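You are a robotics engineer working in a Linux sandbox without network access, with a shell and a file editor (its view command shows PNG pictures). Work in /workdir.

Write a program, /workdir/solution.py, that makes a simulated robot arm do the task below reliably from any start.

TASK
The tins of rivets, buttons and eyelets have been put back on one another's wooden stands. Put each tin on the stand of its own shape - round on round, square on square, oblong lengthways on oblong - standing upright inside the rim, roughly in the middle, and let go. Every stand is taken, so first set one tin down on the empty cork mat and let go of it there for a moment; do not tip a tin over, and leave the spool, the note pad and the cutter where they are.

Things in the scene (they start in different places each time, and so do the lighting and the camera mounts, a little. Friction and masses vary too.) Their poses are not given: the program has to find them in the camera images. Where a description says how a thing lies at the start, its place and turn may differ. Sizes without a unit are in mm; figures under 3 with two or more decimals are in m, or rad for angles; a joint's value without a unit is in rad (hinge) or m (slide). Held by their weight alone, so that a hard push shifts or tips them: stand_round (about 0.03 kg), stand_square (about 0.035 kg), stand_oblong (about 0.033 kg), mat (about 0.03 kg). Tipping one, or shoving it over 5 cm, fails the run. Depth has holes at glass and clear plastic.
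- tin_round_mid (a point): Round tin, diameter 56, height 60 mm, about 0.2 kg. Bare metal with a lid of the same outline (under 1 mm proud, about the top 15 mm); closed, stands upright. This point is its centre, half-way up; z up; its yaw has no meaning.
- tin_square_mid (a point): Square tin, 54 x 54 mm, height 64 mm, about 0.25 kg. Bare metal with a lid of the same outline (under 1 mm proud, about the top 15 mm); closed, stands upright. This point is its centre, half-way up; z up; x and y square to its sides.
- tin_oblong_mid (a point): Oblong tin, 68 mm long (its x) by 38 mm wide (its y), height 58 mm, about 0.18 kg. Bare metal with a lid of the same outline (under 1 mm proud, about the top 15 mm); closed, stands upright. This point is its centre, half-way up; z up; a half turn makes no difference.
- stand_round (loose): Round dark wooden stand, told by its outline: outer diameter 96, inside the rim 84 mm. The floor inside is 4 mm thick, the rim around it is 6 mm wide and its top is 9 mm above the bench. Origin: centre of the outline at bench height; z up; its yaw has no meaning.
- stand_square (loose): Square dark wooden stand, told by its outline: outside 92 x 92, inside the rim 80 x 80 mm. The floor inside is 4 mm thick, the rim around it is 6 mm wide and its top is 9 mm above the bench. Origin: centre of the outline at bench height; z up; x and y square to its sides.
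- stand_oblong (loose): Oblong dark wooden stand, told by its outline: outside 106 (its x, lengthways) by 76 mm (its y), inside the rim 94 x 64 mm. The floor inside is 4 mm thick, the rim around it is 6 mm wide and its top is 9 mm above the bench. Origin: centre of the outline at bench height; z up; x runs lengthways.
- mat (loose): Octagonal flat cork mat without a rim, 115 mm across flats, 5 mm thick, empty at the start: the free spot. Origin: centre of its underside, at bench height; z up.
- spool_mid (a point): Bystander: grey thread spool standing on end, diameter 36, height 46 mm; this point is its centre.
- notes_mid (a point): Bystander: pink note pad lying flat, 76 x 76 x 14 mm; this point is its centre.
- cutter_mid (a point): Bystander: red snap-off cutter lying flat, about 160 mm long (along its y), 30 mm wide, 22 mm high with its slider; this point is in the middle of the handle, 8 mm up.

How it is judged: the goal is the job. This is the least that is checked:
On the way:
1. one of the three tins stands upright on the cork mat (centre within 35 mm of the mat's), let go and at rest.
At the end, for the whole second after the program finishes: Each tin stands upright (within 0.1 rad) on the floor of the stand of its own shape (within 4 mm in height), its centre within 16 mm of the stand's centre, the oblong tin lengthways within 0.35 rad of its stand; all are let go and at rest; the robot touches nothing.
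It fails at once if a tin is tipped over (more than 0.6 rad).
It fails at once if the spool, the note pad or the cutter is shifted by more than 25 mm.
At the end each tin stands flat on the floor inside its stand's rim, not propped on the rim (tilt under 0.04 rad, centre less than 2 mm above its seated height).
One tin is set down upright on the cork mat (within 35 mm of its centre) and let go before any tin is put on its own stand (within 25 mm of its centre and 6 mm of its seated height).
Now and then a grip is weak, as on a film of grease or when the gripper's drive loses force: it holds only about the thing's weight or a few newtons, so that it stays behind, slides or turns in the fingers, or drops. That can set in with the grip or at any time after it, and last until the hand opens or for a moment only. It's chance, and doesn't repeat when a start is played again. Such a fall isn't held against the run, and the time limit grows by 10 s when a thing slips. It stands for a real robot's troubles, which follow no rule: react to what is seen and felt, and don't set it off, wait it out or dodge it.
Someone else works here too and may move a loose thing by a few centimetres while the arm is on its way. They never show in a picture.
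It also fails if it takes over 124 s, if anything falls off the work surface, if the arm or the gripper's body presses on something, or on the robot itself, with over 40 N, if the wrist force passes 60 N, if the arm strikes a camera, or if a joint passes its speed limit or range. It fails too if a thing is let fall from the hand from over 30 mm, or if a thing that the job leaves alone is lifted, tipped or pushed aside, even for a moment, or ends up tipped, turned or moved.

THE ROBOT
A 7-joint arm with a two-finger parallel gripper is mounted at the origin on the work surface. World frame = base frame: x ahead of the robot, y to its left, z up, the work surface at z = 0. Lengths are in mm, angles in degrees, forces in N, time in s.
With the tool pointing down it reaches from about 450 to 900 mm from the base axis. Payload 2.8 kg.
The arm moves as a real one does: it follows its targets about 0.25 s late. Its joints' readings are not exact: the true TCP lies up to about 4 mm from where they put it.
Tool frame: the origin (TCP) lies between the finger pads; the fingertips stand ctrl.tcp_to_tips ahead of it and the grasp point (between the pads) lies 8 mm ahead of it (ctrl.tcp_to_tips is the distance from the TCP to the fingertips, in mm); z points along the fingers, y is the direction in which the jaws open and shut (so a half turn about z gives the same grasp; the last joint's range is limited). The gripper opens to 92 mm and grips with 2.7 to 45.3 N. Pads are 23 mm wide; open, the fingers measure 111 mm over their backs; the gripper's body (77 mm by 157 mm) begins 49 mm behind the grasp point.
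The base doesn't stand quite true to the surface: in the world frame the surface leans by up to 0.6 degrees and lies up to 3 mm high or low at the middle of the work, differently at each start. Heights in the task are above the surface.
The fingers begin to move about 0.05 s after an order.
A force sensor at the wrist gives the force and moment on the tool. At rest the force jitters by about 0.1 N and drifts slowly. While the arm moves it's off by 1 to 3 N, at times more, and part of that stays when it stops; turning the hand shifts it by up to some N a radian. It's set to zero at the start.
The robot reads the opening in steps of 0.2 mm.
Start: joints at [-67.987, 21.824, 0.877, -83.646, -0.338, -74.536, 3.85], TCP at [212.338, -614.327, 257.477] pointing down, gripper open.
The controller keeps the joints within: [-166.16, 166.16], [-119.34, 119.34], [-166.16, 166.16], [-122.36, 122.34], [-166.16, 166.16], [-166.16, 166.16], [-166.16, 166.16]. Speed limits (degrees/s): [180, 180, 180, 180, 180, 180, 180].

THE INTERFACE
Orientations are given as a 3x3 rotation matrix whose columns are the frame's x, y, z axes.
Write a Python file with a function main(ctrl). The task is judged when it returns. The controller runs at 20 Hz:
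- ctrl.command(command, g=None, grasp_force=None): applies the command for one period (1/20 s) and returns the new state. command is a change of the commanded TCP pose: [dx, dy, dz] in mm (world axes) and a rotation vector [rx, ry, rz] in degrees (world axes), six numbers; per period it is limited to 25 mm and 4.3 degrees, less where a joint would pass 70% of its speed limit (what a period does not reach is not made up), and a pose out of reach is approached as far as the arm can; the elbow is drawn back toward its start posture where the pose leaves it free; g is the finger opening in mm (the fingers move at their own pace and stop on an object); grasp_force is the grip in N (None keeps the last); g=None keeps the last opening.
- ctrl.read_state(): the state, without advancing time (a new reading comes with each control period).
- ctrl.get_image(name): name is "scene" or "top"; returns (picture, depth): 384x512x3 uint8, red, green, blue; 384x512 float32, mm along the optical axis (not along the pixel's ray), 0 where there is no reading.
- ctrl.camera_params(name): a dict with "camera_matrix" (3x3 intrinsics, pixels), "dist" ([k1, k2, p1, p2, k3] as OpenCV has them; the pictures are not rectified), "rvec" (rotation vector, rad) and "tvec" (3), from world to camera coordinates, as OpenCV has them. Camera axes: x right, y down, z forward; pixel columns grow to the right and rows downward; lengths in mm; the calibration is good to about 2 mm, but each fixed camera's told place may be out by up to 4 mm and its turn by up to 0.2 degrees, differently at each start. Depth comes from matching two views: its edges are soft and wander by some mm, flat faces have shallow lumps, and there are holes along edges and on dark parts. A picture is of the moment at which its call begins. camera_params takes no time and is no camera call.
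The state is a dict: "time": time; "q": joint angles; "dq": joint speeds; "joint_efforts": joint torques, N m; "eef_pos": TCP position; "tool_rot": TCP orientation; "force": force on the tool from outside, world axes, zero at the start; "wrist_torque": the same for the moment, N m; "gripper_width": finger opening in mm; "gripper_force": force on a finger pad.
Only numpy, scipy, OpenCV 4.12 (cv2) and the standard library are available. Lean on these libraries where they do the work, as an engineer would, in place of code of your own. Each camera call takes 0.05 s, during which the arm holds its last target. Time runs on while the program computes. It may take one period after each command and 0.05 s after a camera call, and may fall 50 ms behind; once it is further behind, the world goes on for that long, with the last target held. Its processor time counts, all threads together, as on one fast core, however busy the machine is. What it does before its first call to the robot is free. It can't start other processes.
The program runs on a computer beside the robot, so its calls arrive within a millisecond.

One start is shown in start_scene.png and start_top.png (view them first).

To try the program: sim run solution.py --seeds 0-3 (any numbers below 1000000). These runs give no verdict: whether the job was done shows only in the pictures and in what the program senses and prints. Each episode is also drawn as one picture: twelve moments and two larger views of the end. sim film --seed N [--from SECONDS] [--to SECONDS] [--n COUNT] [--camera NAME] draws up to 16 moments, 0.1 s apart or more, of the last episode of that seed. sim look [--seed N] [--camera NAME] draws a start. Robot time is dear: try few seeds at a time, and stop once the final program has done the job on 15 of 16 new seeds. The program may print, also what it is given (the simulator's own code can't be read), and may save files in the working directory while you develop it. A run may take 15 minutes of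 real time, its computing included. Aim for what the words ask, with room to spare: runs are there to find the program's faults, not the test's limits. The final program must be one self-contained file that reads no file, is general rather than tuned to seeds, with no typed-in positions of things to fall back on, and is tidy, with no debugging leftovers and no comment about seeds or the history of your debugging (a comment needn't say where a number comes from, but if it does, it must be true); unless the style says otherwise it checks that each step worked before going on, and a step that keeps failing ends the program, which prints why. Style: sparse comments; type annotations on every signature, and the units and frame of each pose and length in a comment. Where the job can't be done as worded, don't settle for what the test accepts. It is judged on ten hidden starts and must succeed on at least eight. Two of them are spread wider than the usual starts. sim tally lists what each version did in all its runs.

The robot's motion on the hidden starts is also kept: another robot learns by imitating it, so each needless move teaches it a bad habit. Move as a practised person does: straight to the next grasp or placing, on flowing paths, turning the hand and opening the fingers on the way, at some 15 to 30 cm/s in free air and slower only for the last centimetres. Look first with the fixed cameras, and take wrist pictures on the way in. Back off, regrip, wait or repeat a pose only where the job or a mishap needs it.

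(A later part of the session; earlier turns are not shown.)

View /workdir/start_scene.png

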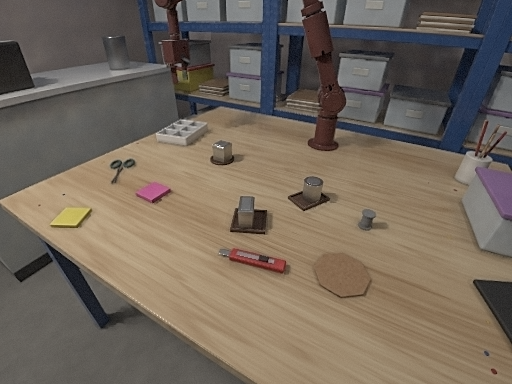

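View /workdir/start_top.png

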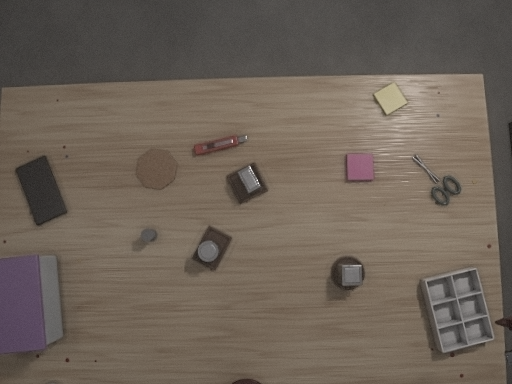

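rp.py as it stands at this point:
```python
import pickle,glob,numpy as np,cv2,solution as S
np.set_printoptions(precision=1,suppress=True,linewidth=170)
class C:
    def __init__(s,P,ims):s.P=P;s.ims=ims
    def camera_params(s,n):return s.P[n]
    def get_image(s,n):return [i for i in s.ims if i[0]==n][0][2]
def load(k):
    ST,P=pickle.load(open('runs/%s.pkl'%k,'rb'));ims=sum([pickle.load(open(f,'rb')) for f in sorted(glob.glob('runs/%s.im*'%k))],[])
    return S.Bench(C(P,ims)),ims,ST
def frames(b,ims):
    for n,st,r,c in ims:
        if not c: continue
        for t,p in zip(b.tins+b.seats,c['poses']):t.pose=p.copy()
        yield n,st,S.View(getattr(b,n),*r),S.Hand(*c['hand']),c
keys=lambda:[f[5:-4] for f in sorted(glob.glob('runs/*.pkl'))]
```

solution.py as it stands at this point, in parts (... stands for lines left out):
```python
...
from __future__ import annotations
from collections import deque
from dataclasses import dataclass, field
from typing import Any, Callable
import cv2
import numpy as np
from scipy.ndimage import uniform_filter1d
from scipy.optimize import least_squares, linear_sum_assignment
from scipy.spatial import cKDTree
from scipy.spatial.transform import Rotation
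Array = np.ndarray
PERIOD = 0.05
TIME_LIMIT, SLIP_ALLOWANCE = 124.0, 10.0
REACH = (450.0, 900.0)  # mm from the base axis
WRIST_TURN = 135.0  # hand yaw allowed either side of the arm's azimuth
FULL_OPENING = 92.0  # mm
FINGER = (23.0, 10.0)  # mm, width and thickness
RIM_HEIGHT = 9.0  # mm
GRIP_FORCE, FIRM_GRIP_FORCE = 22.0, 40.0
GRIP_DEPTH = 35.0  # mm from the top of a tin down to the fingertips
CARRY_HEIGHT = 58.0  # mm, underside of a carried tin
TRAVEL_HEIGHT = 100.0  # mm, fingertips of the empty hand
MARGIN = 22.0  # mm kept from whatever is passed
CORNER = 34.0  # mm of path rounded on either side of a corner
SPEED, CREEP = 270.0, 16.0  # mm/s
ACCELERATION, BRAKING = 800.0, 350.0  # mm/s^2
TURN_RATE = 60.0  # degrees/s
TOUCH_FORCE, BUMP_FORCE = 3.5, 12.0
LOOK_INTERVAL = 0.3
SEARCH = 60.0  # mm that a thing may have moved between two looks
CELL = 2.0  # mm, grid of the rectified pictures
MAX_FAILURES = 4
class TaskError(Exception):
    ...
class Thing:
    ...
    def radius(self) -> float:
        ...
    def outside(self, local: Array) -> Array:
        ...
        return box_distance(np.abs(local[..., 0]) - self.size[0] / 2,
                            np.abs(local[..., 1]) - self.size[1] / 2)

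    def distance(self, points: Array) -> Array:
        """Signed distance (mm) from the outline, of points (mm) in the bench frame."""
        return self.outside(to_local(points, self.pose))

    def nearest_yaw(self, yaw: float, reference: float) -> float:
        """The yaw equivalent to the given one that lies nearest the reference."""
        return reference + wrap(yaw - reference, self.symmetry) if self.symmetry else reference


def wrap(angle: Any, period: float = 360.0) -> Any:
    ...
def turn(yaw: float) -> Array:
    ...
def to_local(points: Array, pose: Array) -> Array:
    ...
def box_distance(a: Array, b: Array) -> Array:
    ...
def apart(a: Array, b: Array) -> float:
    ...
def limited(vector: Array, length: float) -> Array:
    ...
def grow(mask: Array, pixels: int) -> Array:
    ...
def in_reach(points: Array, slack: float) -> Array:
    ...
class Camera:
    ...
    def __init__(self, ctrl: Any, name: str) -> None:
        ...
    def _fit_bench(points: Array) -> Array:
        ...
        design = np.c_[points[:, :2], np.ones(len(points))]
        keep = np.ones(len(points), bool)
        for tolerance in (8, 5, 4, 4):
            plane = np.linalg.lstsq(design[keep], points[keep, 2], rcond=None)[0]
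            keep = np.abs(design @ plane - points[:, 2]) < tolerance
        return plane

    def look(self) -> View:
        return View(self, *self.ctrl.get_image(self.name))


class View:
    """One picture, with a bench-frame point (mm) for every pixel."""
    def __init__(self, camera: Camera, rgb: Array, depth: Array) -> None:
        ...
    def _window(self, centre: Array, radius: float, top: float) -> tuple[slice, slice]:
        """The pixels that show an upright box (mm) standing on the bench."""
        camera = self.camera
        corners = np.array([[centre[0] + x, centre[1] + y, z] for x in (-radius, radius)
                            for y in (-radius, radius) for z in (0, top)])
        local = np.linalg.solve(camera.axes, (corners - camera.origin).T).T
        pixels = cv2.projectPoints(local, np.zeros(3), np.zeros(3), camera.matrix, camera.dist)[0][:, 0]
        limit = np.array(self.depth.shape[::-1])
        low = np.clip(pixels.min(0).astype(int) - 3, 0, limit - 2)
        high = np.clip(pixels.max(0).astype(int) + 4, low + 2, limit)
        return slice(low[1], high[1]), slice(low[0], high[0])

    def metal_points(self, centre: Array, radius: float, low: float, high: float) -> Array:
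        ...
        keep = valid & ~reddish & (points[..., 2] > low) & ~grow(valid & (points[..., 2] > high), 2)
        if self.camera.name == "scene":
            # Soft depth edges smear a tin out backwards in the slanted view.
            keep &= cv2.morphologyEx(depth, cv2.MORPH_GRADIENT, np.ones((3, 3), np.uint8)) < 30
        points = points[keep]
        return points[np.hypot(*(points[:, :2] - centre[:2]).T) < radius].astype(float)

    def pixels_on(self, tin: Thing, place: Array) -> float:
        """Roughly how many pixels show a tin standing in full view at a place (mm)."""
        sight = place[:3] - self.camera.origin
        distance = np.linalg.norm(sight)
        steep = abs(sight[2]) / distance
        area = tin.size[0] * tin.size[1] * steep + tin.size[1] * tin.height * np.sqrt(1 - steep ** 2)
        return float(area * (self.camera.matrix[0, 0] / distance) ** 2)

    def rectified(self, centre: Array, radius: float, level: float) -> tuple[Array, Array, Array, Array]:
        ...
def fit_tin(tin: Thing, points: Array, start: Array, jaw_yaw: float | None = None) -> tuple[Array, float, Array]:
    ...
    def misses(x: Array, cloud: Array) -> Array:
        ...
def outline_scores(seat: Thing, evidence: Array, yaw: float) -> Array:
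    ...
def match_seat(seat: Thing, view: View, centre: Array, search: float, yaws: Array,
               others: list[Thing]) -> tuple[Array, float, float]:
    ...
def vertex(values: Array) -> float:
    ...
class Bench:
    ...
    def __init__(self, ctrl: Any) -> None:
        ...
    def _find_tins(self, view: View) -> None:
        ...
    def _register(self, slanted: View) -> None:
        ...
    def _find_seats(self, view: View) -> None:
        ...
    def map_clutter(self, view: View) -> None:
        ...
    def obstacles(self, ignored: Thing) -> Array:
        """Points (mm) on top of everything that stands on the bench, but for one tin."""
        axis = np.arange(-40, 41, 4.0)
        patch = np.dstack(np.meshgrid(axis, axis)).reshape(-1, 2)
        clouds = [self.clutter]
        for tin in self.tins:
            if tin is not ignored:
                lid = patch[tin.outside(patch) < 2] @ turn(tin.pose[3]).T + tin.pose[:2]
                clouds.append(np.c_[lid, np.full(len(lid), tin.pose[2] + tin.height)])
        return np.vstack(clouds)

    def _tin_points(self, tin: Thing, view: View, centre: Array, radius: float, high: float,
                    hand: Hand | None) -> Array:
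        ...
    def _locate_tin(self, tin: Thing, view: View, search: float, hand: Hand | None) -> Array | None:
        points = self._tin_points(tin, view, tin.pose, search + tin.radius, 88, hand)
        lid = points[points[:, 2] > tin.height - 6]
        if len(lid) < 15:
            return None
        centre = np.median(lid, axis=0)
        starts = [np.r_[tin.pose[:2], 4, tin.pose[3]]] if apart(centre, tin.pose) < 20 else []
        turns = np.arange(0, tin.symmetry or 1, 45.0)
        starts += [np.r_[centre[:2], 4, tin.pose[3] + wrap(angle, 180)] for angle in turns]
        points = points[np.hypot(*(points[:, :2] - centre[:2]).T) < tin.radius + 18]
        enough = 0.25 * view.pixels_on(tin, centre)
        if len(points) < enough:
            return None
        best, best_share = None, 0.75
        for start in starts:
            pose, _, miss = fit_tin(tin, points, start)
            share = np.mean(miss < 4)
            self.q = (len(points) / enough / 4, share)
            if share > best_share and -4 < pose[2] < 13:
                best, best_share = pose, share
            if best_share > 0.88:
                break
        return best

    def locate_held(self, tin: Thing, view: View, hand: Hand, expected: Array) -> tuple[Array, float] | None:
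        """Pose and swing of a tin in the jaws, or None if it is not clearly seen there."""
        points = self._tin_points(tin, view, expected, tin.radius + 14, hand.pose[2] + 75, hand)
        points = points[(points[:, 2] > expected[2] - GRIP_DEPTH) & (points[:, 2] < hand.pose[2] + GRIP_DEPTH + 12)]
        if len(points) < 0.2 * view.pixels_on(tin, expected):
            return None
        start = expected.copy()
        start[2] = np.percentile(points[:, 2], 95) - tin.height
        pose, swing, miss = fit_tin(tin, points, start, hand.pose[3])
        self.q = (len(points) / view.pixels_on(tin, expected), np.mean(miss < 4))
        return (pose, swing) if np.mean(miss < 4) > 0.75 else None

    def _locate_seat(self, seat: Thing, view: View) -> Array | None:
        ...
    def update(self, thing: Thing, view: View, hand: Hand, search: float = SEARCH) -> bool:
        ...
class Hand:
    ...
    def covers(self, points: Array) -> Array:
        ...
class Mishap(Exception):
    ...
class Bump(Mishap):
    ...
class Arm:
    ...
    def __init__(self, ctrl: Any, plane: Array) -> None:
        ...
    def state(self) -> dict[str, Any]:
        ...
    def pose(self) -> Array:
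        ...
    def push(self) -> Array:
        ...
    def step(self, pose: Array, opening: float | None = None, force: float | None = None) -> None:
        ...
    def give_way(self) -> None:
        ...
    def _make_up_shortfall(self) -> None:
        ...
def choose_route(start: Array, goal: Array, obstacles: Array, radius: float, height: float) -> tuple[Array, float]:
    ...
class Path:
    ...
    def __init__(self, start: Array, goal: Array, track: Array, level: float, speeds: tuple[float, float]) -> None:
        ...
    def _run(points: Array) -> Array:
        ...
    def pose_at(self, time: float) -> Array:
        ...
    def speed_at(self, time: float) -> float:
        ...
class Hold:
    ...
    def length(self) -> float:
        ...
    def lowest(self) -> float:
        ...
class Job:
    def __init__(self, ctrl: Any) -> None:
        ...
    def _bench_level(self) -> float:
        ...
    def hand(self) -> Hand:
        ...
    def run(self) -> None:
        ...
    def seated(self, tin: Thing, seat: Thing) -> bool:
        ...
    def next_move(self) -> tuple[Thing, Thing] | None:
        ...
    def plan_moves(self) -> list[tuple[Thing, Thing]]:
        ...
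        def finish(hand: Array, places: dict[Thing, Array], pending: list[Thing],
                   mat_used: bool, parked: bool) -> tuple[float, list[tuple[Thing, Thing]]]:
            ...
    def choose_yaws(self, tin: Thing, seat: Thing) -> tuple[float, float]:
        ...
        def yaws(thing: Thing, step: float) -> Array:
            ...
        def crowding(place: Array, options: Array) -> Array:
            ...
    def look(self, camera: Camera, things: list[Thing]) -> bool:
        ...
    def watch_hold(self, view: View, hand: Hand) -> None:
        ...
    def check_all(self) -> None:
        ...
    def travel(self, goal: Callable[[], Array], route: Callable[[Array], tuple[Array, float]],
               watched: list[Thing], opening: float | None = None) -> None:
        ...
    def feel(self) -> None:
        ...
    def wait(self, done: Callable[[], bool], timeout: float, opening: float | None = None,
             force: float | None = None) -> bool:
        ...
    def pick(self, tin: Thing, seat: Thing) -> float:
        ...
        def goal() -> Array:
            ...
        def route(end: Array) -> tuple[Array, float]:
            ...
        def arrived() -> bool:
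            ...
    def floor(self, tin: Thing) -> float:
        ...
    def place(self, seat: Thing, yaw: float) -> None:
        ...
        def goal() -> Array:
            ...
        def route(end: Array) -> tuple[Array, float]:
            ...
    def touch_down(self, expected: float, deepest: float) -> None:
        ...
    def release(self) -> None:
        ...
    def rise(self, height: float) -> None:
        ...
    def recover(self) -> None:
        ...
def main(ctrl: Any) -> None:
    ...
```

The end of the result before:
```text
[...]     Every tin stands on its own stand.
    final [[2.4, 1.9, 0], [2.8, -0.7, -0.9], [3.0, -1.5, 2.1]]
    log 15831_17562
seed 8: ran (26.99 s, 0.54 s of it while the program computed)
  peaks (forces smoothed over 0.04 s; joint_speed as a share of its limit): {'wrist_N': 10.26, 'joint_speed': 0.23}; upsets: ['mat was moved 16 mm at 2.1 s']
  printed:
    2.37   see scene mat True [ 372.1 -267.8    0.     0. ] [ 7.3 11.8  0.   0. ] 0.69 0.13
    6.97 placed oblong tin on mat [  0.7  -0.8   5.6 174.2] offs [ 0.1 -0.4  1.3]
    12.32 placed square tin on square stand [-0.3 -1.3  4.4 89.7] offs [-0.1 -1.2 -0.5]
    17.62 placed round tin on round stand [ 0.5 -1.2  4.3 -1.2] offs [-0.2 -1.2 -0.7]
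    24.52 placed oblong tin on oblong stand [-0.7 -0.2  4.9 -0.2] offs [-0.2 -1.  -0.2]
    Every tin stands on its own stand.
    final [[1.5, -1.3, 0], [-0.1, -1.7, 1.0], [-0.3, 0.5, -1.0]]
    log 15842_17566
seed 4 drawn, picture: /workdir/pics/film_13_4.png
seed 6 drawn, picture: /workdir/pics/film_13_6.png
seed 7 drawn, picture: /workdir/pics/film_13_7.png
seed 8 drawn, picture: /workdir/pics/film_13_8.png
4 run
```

```bash
cd /workdir; cat > ed.py <<'E'
s=open('solution.py').read()
def rep(a,b):
    global s
    assert s.count(a)==1,a
    s=s.replace(a,b)
def span(a,b,new):
    global s
    i=s.index(a);j=s.index(b,i);s=s[:i]+new+s[j:]
def save(): open('solution.py','w').write(s)
E
python3 - <<'E'
from ed import *
rep('''    def look(self) -> View:''','''    def project(self, points: Array) -> tuple[Array, Array]:
        """Pixel (column, row) and depth (mm) of bench points (mm)."""
        local = np.linalg.solve(self.axes, (points - self.origin).T).T
        pixels = cv2.projectPoints(local, np.zeros(3), np.zeros(3), self.matrix, self.dist)[0][:, 0]
        return np.rint(pixels).astype(int), local[:, 2]

    def look(self) -> View:''')
span("        camera = self.camera\n        corners","        return slice(",'''        pixels, _ = self.camera.project(np.array([[centre[0] + x, centre[1] + y, z] for x in (-radius, radius)
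                                                  for y in (-radius, radius) for z in (0, top)]))
        limit = np.array(self.depth.shape[::-1])
        low = np.clip(pixels.min(0) - 3, 0, limit - 2)
        high = np.clip(pixels.max(0) + 4, low + 2, limit)
''')
rep('''    def pixels_on(''','''    def sees_through(self, tin: Thing, pose: Array) -> float:
        """The share of a tin at a pose that the camera sees to be empty space."""
        core = tin.footprint(pose, 7.0, -5.0)
        pixels, depth = self.camera.project(np.vstack([np.c_[core, np.full(len(core), pose[2] + z)]
                                                       for z in (tin.height / 2, tin.height - 6)]))
        columns, rows = np.clip(pixels, 0, np.array(self.depth.shape[::-1]) - 1).T
        return float(np.mean(self.depth[rows, columns] > depth + 8))

    def pixels_on(''')
rep('''    def nearest_yaw(''','''    def footprint(self, pose: Array, spacing: float, border: float) -> Array:
        """A grid of bench points (x, y in mm) over the outline at a pose, widened by a border (mm)."""
        axes = [np.linspace(-half, half, int(2 * half / spacing) + 2) for half in np.array(self.size) / 2 + border]
        patch = np.dstack(np.meshgrid(*axes)).reshape(-1, 2)
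        return patch[self.outside(patch) < max(border, 0) * 1.5 + min(border, 0) + 0.5] @ turn(pose[3]).T + pose[:2]

    def nearest_yaw(''')
rep("self.outside(patch) < max(border, 0) * 1.5 + min(border, 0) + 0.5","self.outside(patch) < border + 0.5")
rep('''        axis = np.arange(-40, 41, 4.0)
        patch = np.dstack(np.meshgrid(axis, axis)).reshape(-1, 2)
''','')
rep("lid = patch[tin.outside(patch) < 2] @ turn(tin.pose[3]).T + tin.pose[:2]","lid = tin.footprint(tin.pose, 4.0, 0.0)")
span("        starts = [np.r_[tin.pose[:2], 4","    def locate_held",'''        points = points[np.hypot(*(points[:, :2] - centre[:2]).T) < tin.radius + 18]
        if len(points) < 0.25 * view.pixels_on(tin, centre):
            return None
        starts = [np.r_[tin.pose[:2], 4, tin.pose[3]]] if apart(centre, tin.pose) < tin.radius else []
        starts += [np.r_[centre[:2], 4, tin.pose[3] + angle] for angle in np.arange(0, tin.symmetry or 1, 45.0)]
        best, best_quality = None, 0.72
        for start in starts:
            pose, _, miss = fit_tin(tin, points, start)
            quality = np.mean(miss < 4) - 2 * view.sees_through(tin, pose)
            self.q = (np.mean(miss < 4), view.sees_through(tin, pose))
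            if quality > best_quality and -4 < pose[2] < 13:
                # A part view fits several poses, so a later one has to be clearly better.
                best, best_quality = pose, quality + 0.12
            if best_quality > 0.97:
                break
        return best

''')
save()
E
cat > t6.py <<'E'
from rp import *
import time
for k in keys():
    b,ims,_=load(k);out={};prev=None;tt=[]
    for n,st,v,h,c in frames(b,ims):
        for i,t in enumerate(b.tins):
            if c['hold'] and c['hold'][0]==i: continue
            b.q=(np.nan,np.nan);t0=time.process_time();r=b._locate_tin(t,v,60,h);tt.append(time.process_time()-t0)
            d=np.full(4,np.nan) if r is None else r-t.pose
            if r is not None:d[3]=S.wrap(d[3],t.symmetry) if t.symmetry else 0
            out.setdefault(n,[]).append([*d,*b.q])
            if np.hypot(*d[:2])>3.5 or abs(d[3])>6 or (r is None and (n=='scene' or b.q[0]>0)): print('  ',n,round(st['time'],2),t.name,d,np.round(b.q,2).tolist(),'hand',round(S.apart(h.pose,t.pose)),round(h.pose[2]))
    for n,o in out.items():print(k,n,len(o),np.nanstd(o,0)[:4],np.nanpercentile(o,[5,50,95],axis=0)[:,4:].round(2).tolist(),np.mean(tt),max(tt))
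E
OMP_NUM_THREADS=1 python3 t6.py
```

```text
   scene 3.48 square tin [nan nan nan nan] [nan, nan] hand 167 99
   scene 3.78 square tin [nan nan nan nan] [nan, nan] hand 184 60
   scene 3.98 square tin [nan nan nan nan] [nan, nan] hand 184 39
   scene 4.78 square tin [nan nan nan nan] [nan, nan] hand 183 30
   scene 7.63 oblong tin [-11.9  17.3  -0.5 -89.1] [0.98, 0.0] hand 25 31
   scene 12.48 oblong tin [-14.6  -3.8  -0.   80.4] [0.99, 0.0] hand 294 38
   scene 21.38 round tin [nan nan nan nan] [nan, nan] hand 94 111
15827_17564 scene 153 [1.6 1.5 0.4 9.9] [[0.99, 0.0], [1.0, 0.0], [1.0, 0.0]] 0.003682122290697666 0.02134498000000007
15827_17564 top 19 [1.  1.1 0.5 1. ] [[0.83, 0.0], [0.91, 0.0], [0.95, 0.04]] 0.003682122290697666 0.02134498000000007
   scene 6.2 square tin [nan nan nan nan] [nan, nan] hand 172 86
   scene 6.5 square tin [nan nan nan nan] [nan, nan] hand 146 78
   scene 7.5 square tin [nan nan nan nan] [nan, nan] hand 141 28
   scene 7.85 square tin [nan nan nan nan] [nan, nan] hand 139 33
   scene 20.55 round tin [nan nan nan nan] [nan, nan] hand 143 41
   scene 21.4 round tin [nan nan nan nan] [nan, nan] hand 141 33
   scene 22.0 round tin [nan nan nan nan] [nan, nan] hand 195 84
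   scene 22.3 round tin [nan nan nan nan] [nan, nan] hand 259 84
   scene 22.6 round tin [nan nan nan nan] [nan, nan] hand 321 84
   scene 22.9 square tin [nan nan nan nan] [nan, nan] hand 114 84
15828_17563 scene 155 [0.4 0.5 0.3 0.7] [[0.99, 0.0], [1.0, 0.0], [1.0, 0.0]] 0.004344721306358382 0.009019442000000044
15828_17563 top 18 [1.2 0.7 0.6 0.7] [[0.87, 0.0], [0.89, 0.0], [0.91, 0.0]] 0.004344721306358382 0.009019442000000044
   top 11.0 round tin [-2.2  3.3  0.6  0. ] [0.89, 0.05] hand 397 30
   top 16.7 round tin [-3.3  1.9  1.   0. ] [0.89, 0.01] hand 281 36
   scene 19.8 oblong tin [-14.4   0.4  -0.2  78.8] [1.0, 0.0] hand 223 80
   scene 20.1 oblong tin [-11.3  17.   -0.  -89. ] [1.0, 0.0] hand 275 100
15831_17562 scene 164 [1.5 1.4 0.4 9.3] [[1.0, 0.0], [1.0, 0.0], [1.0, 0.0]] 0.005377454223463697 0.03674419499999981
15831_17562 top 15 [1.4 1.4 0.6 1.4] [[0.87, 0.0], [0.89, 0.0], [0.91, 0.03]] 0.005377454223463697 0.03674419499999981
   scene 11.42 oblong tin [nan nan nan nan] [nan, nan] hand 247 64
   scene 12.27 oblong tin [nan nan nan nan] [nan, nan] hand 247 34
   scene 12.67 oblong tin [nan nan nan nan] [nan, nan] hand 244 43
   scene 12.97 oblong tin [nan nan nan nan] [nan, nan] hand 253 84
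   scene 23.02 round tin [nan nan nan nan] [nan, nan] hand 105 114
15842_17566 scene 160 [0.3 0.4 0.5 0.6] [[0.99, 0.0], [1.0, 0.0], [1.0, 0.0]] 0.004315626346368781 0.008195981000000074
15842_17566 top 19 [0.6 1.5 0.7 1.1] [[0.88, 0.0], [0.9, 0.0], [0.94, 0.01]] 0.004315626346368781 0.008195981000000074
```

```bash
cd /workdir; rm runs/*; cat solution.py dbg_tail.py > dbg.py; sim run dbg.py --seeds 9-16 | grep -v -e placed -e printed -e drawn
```

```text
seed 9: ran (26.57 s, 0.38 s of it while the program computed)
  peaks (forces smoothed over 0.04 s; joint_speed as a share of its limit): {'wrist_N': 9.42, 'joint_speed': 0.42}; upsets: ['mat was moved 22 mm at 2.5 s']
    2.81   see scene mat True [465.  -75.1   0.    0. ] [-18.9 -10.    0.    0. ] 0.87 0.15
    Every tin stands on its own stand.
    final [[-0.1, 0.0, 0], [-1.5, -0.5, -0.3], [-0.2, 2.0, 0.1]]
    log 15969_2804
seed 10: ran (27.82 s, 0.52 s of it while the program computed)
  peaks (forces smoothed over 0.04 s; joint_speed as a share of its limit): {'wrist_N': 11.41, 'joint_speed': 0.41}
    23.44   held [653.1  76.6  86.8 -69.7] (array([-0.6, -0.5, -4.7,  0. ]), -3.1) 0.21 1.00 [-1.8  2.2 -0.2]
    24.04   held [611.6 -79.2  92.4 -69.8] (array([-0.6,  0.2,  4.5,  0. ]), 0.5) 0.31 1.00 [-1.9  2.1  0. ]
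    Every tin stands on its own stand.
    final [[0.3, 1.8, 0], [0.4, -1.1, 0.3], [2.7, 0.8, 1.6]]
    log 15954_2805
seed 11: ran (28.59 s, 0.69 s of it while the program computed)
  peaks (forces smoothed over 0.04 s; joint_speed as a share of its limit): {'wrist_N': 12.16, 'joint_speed': 0.32}
    round tin to round stand: the tin slipped out of the fingers
    Every tin stands on its own stand.
    final [[1.3, -0.1, 0], [0.5, -2.7, -1.0], [1.4, 2.8, -0.3]]
    log 15990_2808
seed 12: ran (26.57 s, 0.67 s of it while the program computed)
  peaks (forces smoothed over 0.04 s; joint_speed as a share of its limit): {'wrist_N': 10.26, 'joint_speed': 0.44}
    Every tin stands on its own stand.
    final [[1.8, 0.5, 0], [2.8, -0.6, -0.3], [0.2, 1.2, -0.7]]
    log 15946_2806
seed 13: ran (26.03 s, 0.48 s of it while the program computed)
  peaks (forces smoothed over 0.04 s; joint_speed as a share of its limit): {'wrist_N': 10.62, 'joint_speed': 0.38}; upsets: ['mat was moved 32 mm at 5.3 s']
    5.56   see scene mat True [571.4 280.5   0.    0. ] [-17.  -26.1   0.    0. ] 0.32 0.13
    Every tin stands on its own stand.
    final [[1.5, 2.5, 0], [-0.7, -0.5, 0.8], [0.5, 1.4, 0.5]]
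    log 16008_17463
seed 14: ran (29.43 s, 0.53 s of it while the program computed)
  peaks (forces smoothed over 0.04 s; joint_speed as a share of its limit): {'wrist_N': 8.01, 'joint_speed': 0.42}
    square tin to square stand: the tin slipped out of the fingers
    Every tin stands on its own stand.
    final [[-0.5, 1.9, 0], [1.9, 1.8, 2.0], [3.3, 0.2, -0.8]]
    log 16030_18858
seed 15: ran (27.69 s, 0.34 s of it while the program computed)
  peaks (forces smoothed over 0.04 s; joint_speed as a share of its limit): {'wrist_N': 7.87, 'joint_speed': 0.34}
    12.99   see scene square stand True [ 403.9 -249.1    0.    -9.5] [ 0.4  6.3  0.  -1. ] 0.74 0.07
    Every tin stands on its own stand.
    final [[2.6, -1.2, 0], [4.7, -1.7, 1.3], [0.6, -1.4, -2.0]]
    log 16047_22315
seed 16: ran (26.28 s, 0.43 s of it while the program computed)
  peaks (forces smoothed over 0.04 s; joint_speed as a share of its limit): {'wrist_N': 7.42, 'joint_speed': 0.31}; upsets: ['mat was moved 20 mm at 2.3 s']
    2.56   see scene mat True [ 611.7 -113.3    0.     0. ] [18.8 -5.1  0.   0. ] 0.86 0.14
    Every tin stands on its own stand.
    final [[-1.0, -0.7, 0], [0.7, -0.6, -1.8], [-0.8, 0.6, 0.5]]
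    log 16047_28015
8 run
```

```bash
cd /workdir; cat > st.py <<'E'
import sys,pickle,numpy as np
np.set_printoptions(precision=1,suppress=True,linewidth=170)
ST,_=pickle.load(open('runs/%s.pkl'%sys.argv[1],'rb'));a,b=map(float,sys.argv[2:4])
for c,g,s in ST:
    if a<=s['time']<=b: print('%.2f'%s['time'],c[[0,1,2,5]],g,s['eef_pos'],s['force'],round(s['gripper_width'],1),round(s['gripper_force'],1))
E
for k in 15990_2808 16030_18858; do grep -v " see " runs/$k.txt | grep -B5 -A5 recover | cut -c1-140; t=$(grep recover runs/$k.txt | cut -d' ' -f1); python3 st.py $k $(python3 -c "print($t-1.4,$t+1.2)"); done; grep "square stand" runs/16047_22315.txt | head -40
```

```text
12.62 release [] [ 323.1 -302.4   33.4  -21.8]
12.87 placed square tin on square stand [-0.3 -2.7  4.4 -0.2] offs [-1.4 -3.2 -0.5]
12.87 pick ['round tin', 'round stand'] [ 324.3 -301.8   32.1  -21.7]
15.32 place ['round stand', -21.5724247574492] [ 506.8 -207.1   29.7  -21.8]
15.67   held [ 504.4 -205.7   33.6  -21.4] (array([ 1.2,  1.1, -1.7,  0. ]), -2.3) 0.42 1.00 [-1.4 -3.2 -1.2]
15.87 recover [] [ 505.9 -197.9   62.9  -21.4]
16.47 check_all [] [ 505.9 -170.3   96.2  -21.2]
16.67 pick ['round tin', 'round stand'] [ 506.5 -170.4   98.9  -21.3]
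17.97 place ['round stand', -21.573462818495926] [ 508.4 -196.2   30.   -21.3]
18.32   held [ 505.2 -198.    32.9  -21.3] (array([0.6, 1.3, 1.8, 0. ]), -0.8) 0.44 1.00 [-1.1 -3.   0.3]
18.62   held [ 506.7 -189.2   68.   -21.5] (array([ 0.6, -0.6,  0.9,  0. ]), -1.4) 0.50 1.00 [-1.  -2.8  0.3]
14.52 [ 0.   0.1 -6.2  0. ] 92.0 [ 498.9 -211.5   98.7] [ 0.6 -0.6  0.4] 91.6 0.0
14.57 [ 0.   0.  -5.4  0. ] 92.0 [ 501.8 -209.8   92.5] [ 0.6 -0.2  0.1] 91.6 0.0
14.62 [ 0.   0.  -4.5  0. ] None [ 504.7 -208.9   86.6] [0.9 0.7 0.3] 91.6 0.0
14.67 [ 0.   0.  -5.1  0. ] None [ 506.6 -208.4   80.8] [0.5 0.1 0.7] 91.6 0.0
14.77 [-0.1  0.  -3.1  0. ] None [ 507.5 -207.6   69.1] [ 0.3  0.3 -0.1] 91.6 0.0
14.82 [-0.1  0.  -0.8  0. ] None [ 507.5 -207.4   64.4] [ 0.5  0.6 -0. ] 91.6 0.0
14.87 [-0.   0.  -0.4  0. ] None [ 507.5 -207.3   60.4] [ 0.1  1.1 -0. ] 91.6 0.0
14.97 [ 0.  0.  0. -0.] None [ 507.2 -207.4   54.7] [0.8 0.2 0.2] 91.6 0.0
15.02 [ 0.  0.  0. -0.] None [ 507.  -207.6   52.8] [0.4 0.  0.2] 91.6 0.0
15.07 [ 0.  0.  0. -0.] None [ 506.9 -207.9   51.5] [0.3 0.3 0.2] 91.6 0.0
15.12 [ 0.  0.  0. -0.] 0.0 [ 506.7 -208.2   50.6] [0.4 0.1 0.4] 91.6 0.0
15.22 [ 0.2  4.1 -0.   0.5] None [ 506.6 -208.4   49.5] [0.1 0.1 0.1] 75.6 0.0
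15.27 [ 0.  0.  0. -0.] None [ 506.7 -207.8   49.1] [0.1 0.  0.4] 63.7 0.0
15.32 [ 0.  0.  0. -0.] None [ 506.8 -207.1   48.8] [-0.2 -1.3  2.2] 55.6 22.0
15.37 [ 0.  -0.   1.1 -0. ] None [ 507.  -206.9   48.8] [-0.1 -0.4  5.6] 55.6 22.0
15.42 [0. 0. 3. 0.] None [ 507.  -206.8   48.8] [-0.4 -1.2  6.3] 55.6 22.0
15.47 [ 0.  0.  5. -0.] None [ 507.2 -206.6   48.9] [-0.5 -1.4  4. ] 55.6 22.0
15.52 [ 0.  0.  7. -0.] None [ 507.  -205.    48.8] [ 0.4  0.8 -1.2] 55.8 8.1
15.57 [ 0.   0.2  8.9 -0. ] None [ 506.4 -203.4   49.9] [ 0.1  0.2 -1.2] 55.8 5.6
15.62 [ 0.   2.7 12.3  0. ] None [ 505.9 -202.5   52.7] [ 0.8  0.  -0.6] 55.8 5.4
15.72 [-0.1  6.   9.   0. ] None [ 504.4 -201.9   62.8] [ 0.1 -0.3  0.1] 55.8 5.4
15.77 [-0.1  5.8  4.1  0. ] None [ 505.  -201.6   69.1] [ 0.1 -1.7 -0.2] 55.8 5.4
15.82 [-0.1  7.5  2.8  0. ] None [ 505.5 -199.9   75.6] [ 0.1 -0.9 -0.4] 55.5 5.3
15.87 [-0.1  9.7  1.2  0. ] None [ 506.  -197.9   82.1] [-0.3 -2.1  1.2] 41.4 0.0
15.92 [ 0.  0.  0. -0.] 92.0 [ 506.7 -193.2   87.5] [ 0.  -0.6 -0.2] 17.1 0.0
15.97 [ 0.   0.   1.1 -0. ] None [ 507.7 -188.    92.3] [ 0.6 -0.4  0.1] 22.5 0.0
16.02 [0. 0. 3. 0.] None [ 509.2 -183.2   96.2] [ 1.7 -0.4  0.7] 32.9 0.0
16.07 [0.  0.  4.1 0. ] None [ 509.8 -178.1   99. ] [0.8 1.  0.6] 44.8 0.0
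16.12 [0.  0.  3.3 0. ] None [ 509.5 -175.3  101.4] [ 0.6  0.3 -0.3] 57.4 0.0
16.17 [0.  0.  2.4 0. ] None [ 508.9 -173.8  103.9] [0.5 0.  0.1] 70.2 0.0
16.22 [0.  0.  1.5 0. ] None [ 508.3 -172.7  106.5] [ 0.3  0.2 -0. ] 82.5 0.0
16.27 [0.  0.  0.7 0. ] None [ 507.5 -172.   108.9] [ 0.6 -0.4 -0.2] 88.3 0.0
16.32 [0.  0.  0.2 0. ] None [ 506.8 -171.5  110.9] [0.5 0.  0.4] 90.5 0.0
16.37 [ 0.  0.  0. -0.] None [ 506.2 -171.   112.6] [0.7 0.  0.3] 91.1 0.0
16.42 [ 0.  0.  0. -0.] None [ 505.8 -170.6  113.9] [-0.2  0.5  0. ] 91.5 0.0
16.47 [ 0.  0.  0. -0.] None [ 506.  -170.3  115.2] [-0.2  0.3  0.2] 91.6 0.0
16.72 [ 0.  -1.  -0.3 -0. ] 92.0 [ 506.6 -170.6  118.3] [-0.   0.   0.3] 91.6 0.0
16.77 [ 0.1 -2.9 -1.   0. ] 92.0 [ 506.7 -170.7  118.4] [0.1 0.1 0.1] 91.6 0.0
16.82 [ 0.1 -4.7 -1.7  0. ] 92.0 [ 506.8 -171.   118.5] [ 0.1  0.1 -0.2] 91.6 0.0
16.87 [ 0.1 -5.9 -3.4  0. ] 92.0 [ 506.9 -171.9  118.8] [0.5 0.7 0.3] 91.6 0.0
16.92 [ 0.1 -4.8 -5.   0. ] 92.0 [ 507.  -173.9  118.9] [0.1 0.6 0.5] 91.6 0.0
16.97 [  0.1  -4.7 -10.6   0. ] 92.0 [ 507.3 -176.9  118. ] [0.3 0.4 0.6] 91.6 0.0
17.07 [  0.3  -1.3 -12.8   0. ] 92.0 [ 507.5 -184.2  111.8] [-0.  -0.4 -0.1] 91.6 0.0
13.75 release [] [ 602.9 -174.4   28.6  -26.1]
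14.00 placed oblong tin on oblong stand [   2.8    0.4    4.1 -180.5] offs [-5.6  1.3  1.5]
14.00 pick ['square tin', 'square stand'] [ 603.1 -174.8   26.8  -26.1]
16.45 place ['square stand', 12.765481173992157] [664.4   2.1  34.8 -11.5]
16.80   held [655.9   4.2  37.1 -11.7] (array([ 1.7,  0.2, -0.7,  0. ]), -0.7) 0.74 1.00 [-5.6  1.3 -2.7]
17.00 recover [] [659.6   5.7  68.5 -11.1]
17.50 check_all [] [641.8  23.7  98.   -7.9]
17.65 pick ['square tin', 'square stand'] [640.9  23.7  99.9  -7.8]
19.00 place ['square stand', 13.712738582864404] [662.8   4.9  35.  -11.2]
19.35   held [654.3   6.5  36.6 -11.1] (array([0.6, 0.5, 1.3, 0. ]), -1.1) 0.73 1.00 [-5.4  1.4 -2.6]
19.65   held [651.3  12.5  74.7 -10.2] (array([-0.1,  0. ,  1.2,  0. ]), -0.2) 0.78 1.00 [-5.3  1.5 -2.4]
15.60 [ 0.  -0.  -9.2  0.1] 92.0 [662.1  -5.8 100.5] [-0.2  0.3 -0. ] 91.6 0.0
15.65 [ 0. -0. -5.  0.] 92.0 [663.8  -3.4  95.3] [ 0.7  0.8 -0.1] 91.6 0.0
15.70 [ 0.  -0.  -4.1  0. ] 92.0 [664.6  -1.8  89.4] [-0.   0.3  0. ] 91.6 0.0
15.75 [ 0.  -0.  -3.2  0. ] None [664.8  -0.6  83.4] [-0.4  0.8 -0.5] 91.6 0.0
15.80 [ 0.  -0.  -3.2  0. ] None [664.7   0.2  77.6] [-0.1  0.9 -0.3] 91.6 0.0
15.90 [ 0.  -0.  -1.2  0.1] None [664.5   1.2  67.9] [ 0.1  0.8 -0.8] 91.6 0.0
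15.95 [ 0.  -0.  -0.1  0. ] None [664.4   1.5  64.2] [-0.2  0.3 -0.4] 91.6 0.0
16.05 [0. 0. 0. 0.] None [664.4   1.6  59.3] [-0.3  0.1  0. ] 91.6 0.0
16.10 [0. 0. 0. 0.] None [664.4   1.5  57.8] [ 0.2 -0.  -0.3] 91.6 0.0
16.15 [0. 0. 0. 0.] None [664.5   1.3  56.7] [ 0.1  0.2 -0. ] 91.6 0.0
16.20 [0. 0. 0. 0.] None [664.5   1.   55.9] [ 0.3  0.2 -0.1] 91.6 0.0
16.25 [0. 0. 0. 0.] 0.0 [664.5   1.1  55.4] [-0.1 -0.2  0.1] 91.6 0.0
16.35 [0. 0. 0. 0.] None [664.5   2.2  54.7] [ 0.4  0.  -0.2] 75.6 0.0
16.40 [0. 0. 0. 0.] None [664.5   2.3  54.6] [ 0.3 -0.1 -0.2] 63.7 0.0
16.45 [0. 0. 0. 0.] None [664.4   2.1  54.5] [ 0.5 -0.4  1.5] 53.9 22.0
16.50 [-0.   0.   1.1  0. ] None [664.4   2.1  54.5] [ 0.3 -0.5  1.2] 53.9 22.0
16.55 [ 0.  0.  3. -0.] None [664.4   2.2  54.5] [ 0.3 -0.3  0.7] 53.9 22.0
16.60 [ 0.  0.  5. -0.] None [664.4   2.1  54.5] [ 0.3 -0.6  0.5] 53.9 22.0
16.65 [ 0.  0.  7. -0.] None [664.1   2.3  54.5] [ 1.3 -0.  -0.3] 53.9 12.5
16.70 [-0.1  0.1  8.9 -0. ] None [662.9   2.6  54.8] [ 0.8 -0.  -1.3] 53.9 7.1
16.75 [-1.8  1.6 12.5  0.1] None [661.7   2.9  56.7] [-0.   0.2 -1. ] 53.9 6.6
16.85 [-4.5  3.7  9.3  0.6] None [661.5   3.1  67.6] [-0.3 -0.6 -0.1] 53.9 6.6
16.90 [-4.4  3.6  4.3  0.7] None [661.6   3.2  74.3] [ 0.4 -1.4  0.2] 53.9 6.6
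16.95 [-5.6  4.8  2.9  1. ] None [660.8   4.1  81.1] [ 0.2 -0.9 -0.2] 53.9 6.6
17.00 [-7.2  6.2  1.4  1.3] None [659.7   5.8  88.2] [-0.3 -0.3  0.1] 42.9 0.0
17.05 [0. 0. 0. 0.] 92.0 [658.4   8.2  94.9] [ 0.3 -0.3  0.5] 18.3 0.0
17.10 [-0.   0.   1.1  0. ] None [655.   11.1  99.8] [-0.1  0.1  0.9] 23.9 0.0
17.15 [0. 0. 3. 0.] None [651.6  14.2 103.2] [0.3 0.  0.8] 34.1 0.0
17.20 [0.  0.  3.1 0. ] None [648.6  17.3 105.8] [0.1 0.1 0.1] 46.0 0.0
17.25 [0.  0.  2.2 0. ] None [646.2  20.2 108. ] [-0.4  0.4 -0.1] 58.6 0.0
17.30 [0.  0.  1.2 0. ] None [644.4  22.6 110.3] [-0.   1.2 -0.5] 71.3 0.0
17.35 [0.  0.  0.6 0. ] None [643.4  23.1 112.6] [0.1 0.1 0. ] 83.4 0.0
17.40 [0. 0. 0. 0.] None [642.8  23.3 114.6] [0.3 0.4 0.1] 88.7 0.0
17.45 [0. 0. 0. 0.] None [642.2  23.6 116.3] [0.2 0.1 0.2] 90.5 0.0
17.50 [0. 0. 0. 0.] None [641.7  23.7 117.5] [ 0.1  0.2 -0. ] 91.3 0.0
17.70 [ 0.8 -0.6 -0.2 -0. ] 92.0 [640.7  23.4 119.7] [-0.1  0.3 -0. ] 91.6 0.0
17.75 [ 2.3 -1.8 -0.7 -0.1] 92.0 [640.6  23.  119.9] [-0.1  0.5 -0.1] 91.6 0.0
17.80 [ 3.9 -3.  -1.3 -0.3] 92.0 [640.4  22.6 119.8] [-0.2  0.3 -0.3] 91.6 0.0
17.85 [ 4.9 -3.8 -3.  -0.7] 92.0 [640.3  22.1 120. ] [-0.3  0.2 -0.3] 91.6 0.0
17.90 [ 4.2 -3.2 -4.5 -0.9] 92.0 [640.6  21.4 120.4] [-1.5  0.3  0.3] 91.6 0.0
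17.95 [ 4.2 -3.2 -9.7 -1.2] 92.0 [643.2  20.5 119.7] [0.  0.4 0.5] 91.6 0.0
18.05 [  1.6  -1.2 -12.4  -0.3] 92.0 [650.8  15.9 114.4] [ 0.7 -0.2  0.2] 91.6 0.0
18.10 [ 0.1 -0.  -7.4  0. ] 92.0 [654.2  13.3 110.5] [ 1.2 -0.1  0. ] 91.6 0.0
18.15 [ 0.  -0.  -6.5  0. ] 92.0 [656.5  10.6 105.3] [ 0.7  0.3 -0.1] 91.6 0.0
18.20 [ 0.  -0.  -5.6  0. ] 92.0 [658.2   7.9  99.2] [0.4 0.4 0.2] 91.6 0.0
7.74 pick ['square tin', 'square stand'] [504.  282.   29.1  -5.8]
8.24   see scene square stand True [ 399.7 -252.1    0.    -7.3] [-0.   0.3  0.  -1.3] 0.92 0.11
8.54   see scene square stand True [ 399.9 -251.8    0.    -8.4] [ 0.2  0.3  0.  -1.1] 0.93 0.10
8.84   see scene square stand True [ 400.1 -251.8    0.    -8.9] [ 0.2  0.   0.  -0.5] 0.95 0.11
9.14   see scene square stand True [ 400.6 -251.7    0.    -9.6] [ 0.5  0.1  0.  -0.7] 0.93 0.11
9.44   see scene square stand True [ 400.3 -251.8    0.    -9.5] [-0.2 -0.1  0.   0.1] 0.93 0.12
9.74   see scene square stand True [ 401.5 -252.5    0.    -9.6] [ 1.1 -0.7  0.  -0.1] 0.83 0.08
10.04   see scene square stand True [ 402.1 -253.8    0.    -9.8] [ 0.6 -1.3  0.  -0.2] 0.36 0.06
10.84 place ['square stand', -6.0] [622.9 -21.   36.3  -7.9]
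11.19   see scene square stand True [ 402.7 -254.6    0.    -9.6] [ 0.6 -0.7  0.   0.2] 0.37 0.05
11.49   see scene square stand True [ 403.2 -254.8    0.    -9.3] [ 0.5 -0.3  0.   0.4] 0.41 0.05
11.79   see scene square stand True [ 403.7 -254.9    0.    -8.8] [ 0.5 -0.1  0.   0.4] 0.63 0.08
12.09   see scene square stand True [ 403.5 -255.3    0.    -8.5] [-0.2 -0.5  0.   0.3] 0.30 0.05
12.39   see scene square stand False [ 403.5 -255.3    0.    -8.5] [0. 0. 0. 0.] 0.30 0.04
12.69   see top square stand False [ 403.5 -255.3    0.    -8.5] [0. 0. 0. 0.] 0.16 0.02
12.99   see scene square stand True [ 403.9 -249.1    0.    -9.5] [ 0.4  6.3  0.  -1. ] 0.74 0.07
13.89   see scene square stand True [ 403.8 -249.1    0.    -9.4] [-0.1  0.   0.   0.1] 0.51 0.07
13.89 placed square tin on square stand [  3.   -3.2   4.7 180.3] offs [0.5 0.8 1.5]
26.29   see top square stand True [ 402.7 -250.4    0.    -9.2] [-1.1 -1.3  0.   0.2] 0.49 0.18
26.29   see scene square stand True [ 402.7 -250.2    0.    -9.1] [0.  0.2 0.  0.1] 0.50 0.08
```

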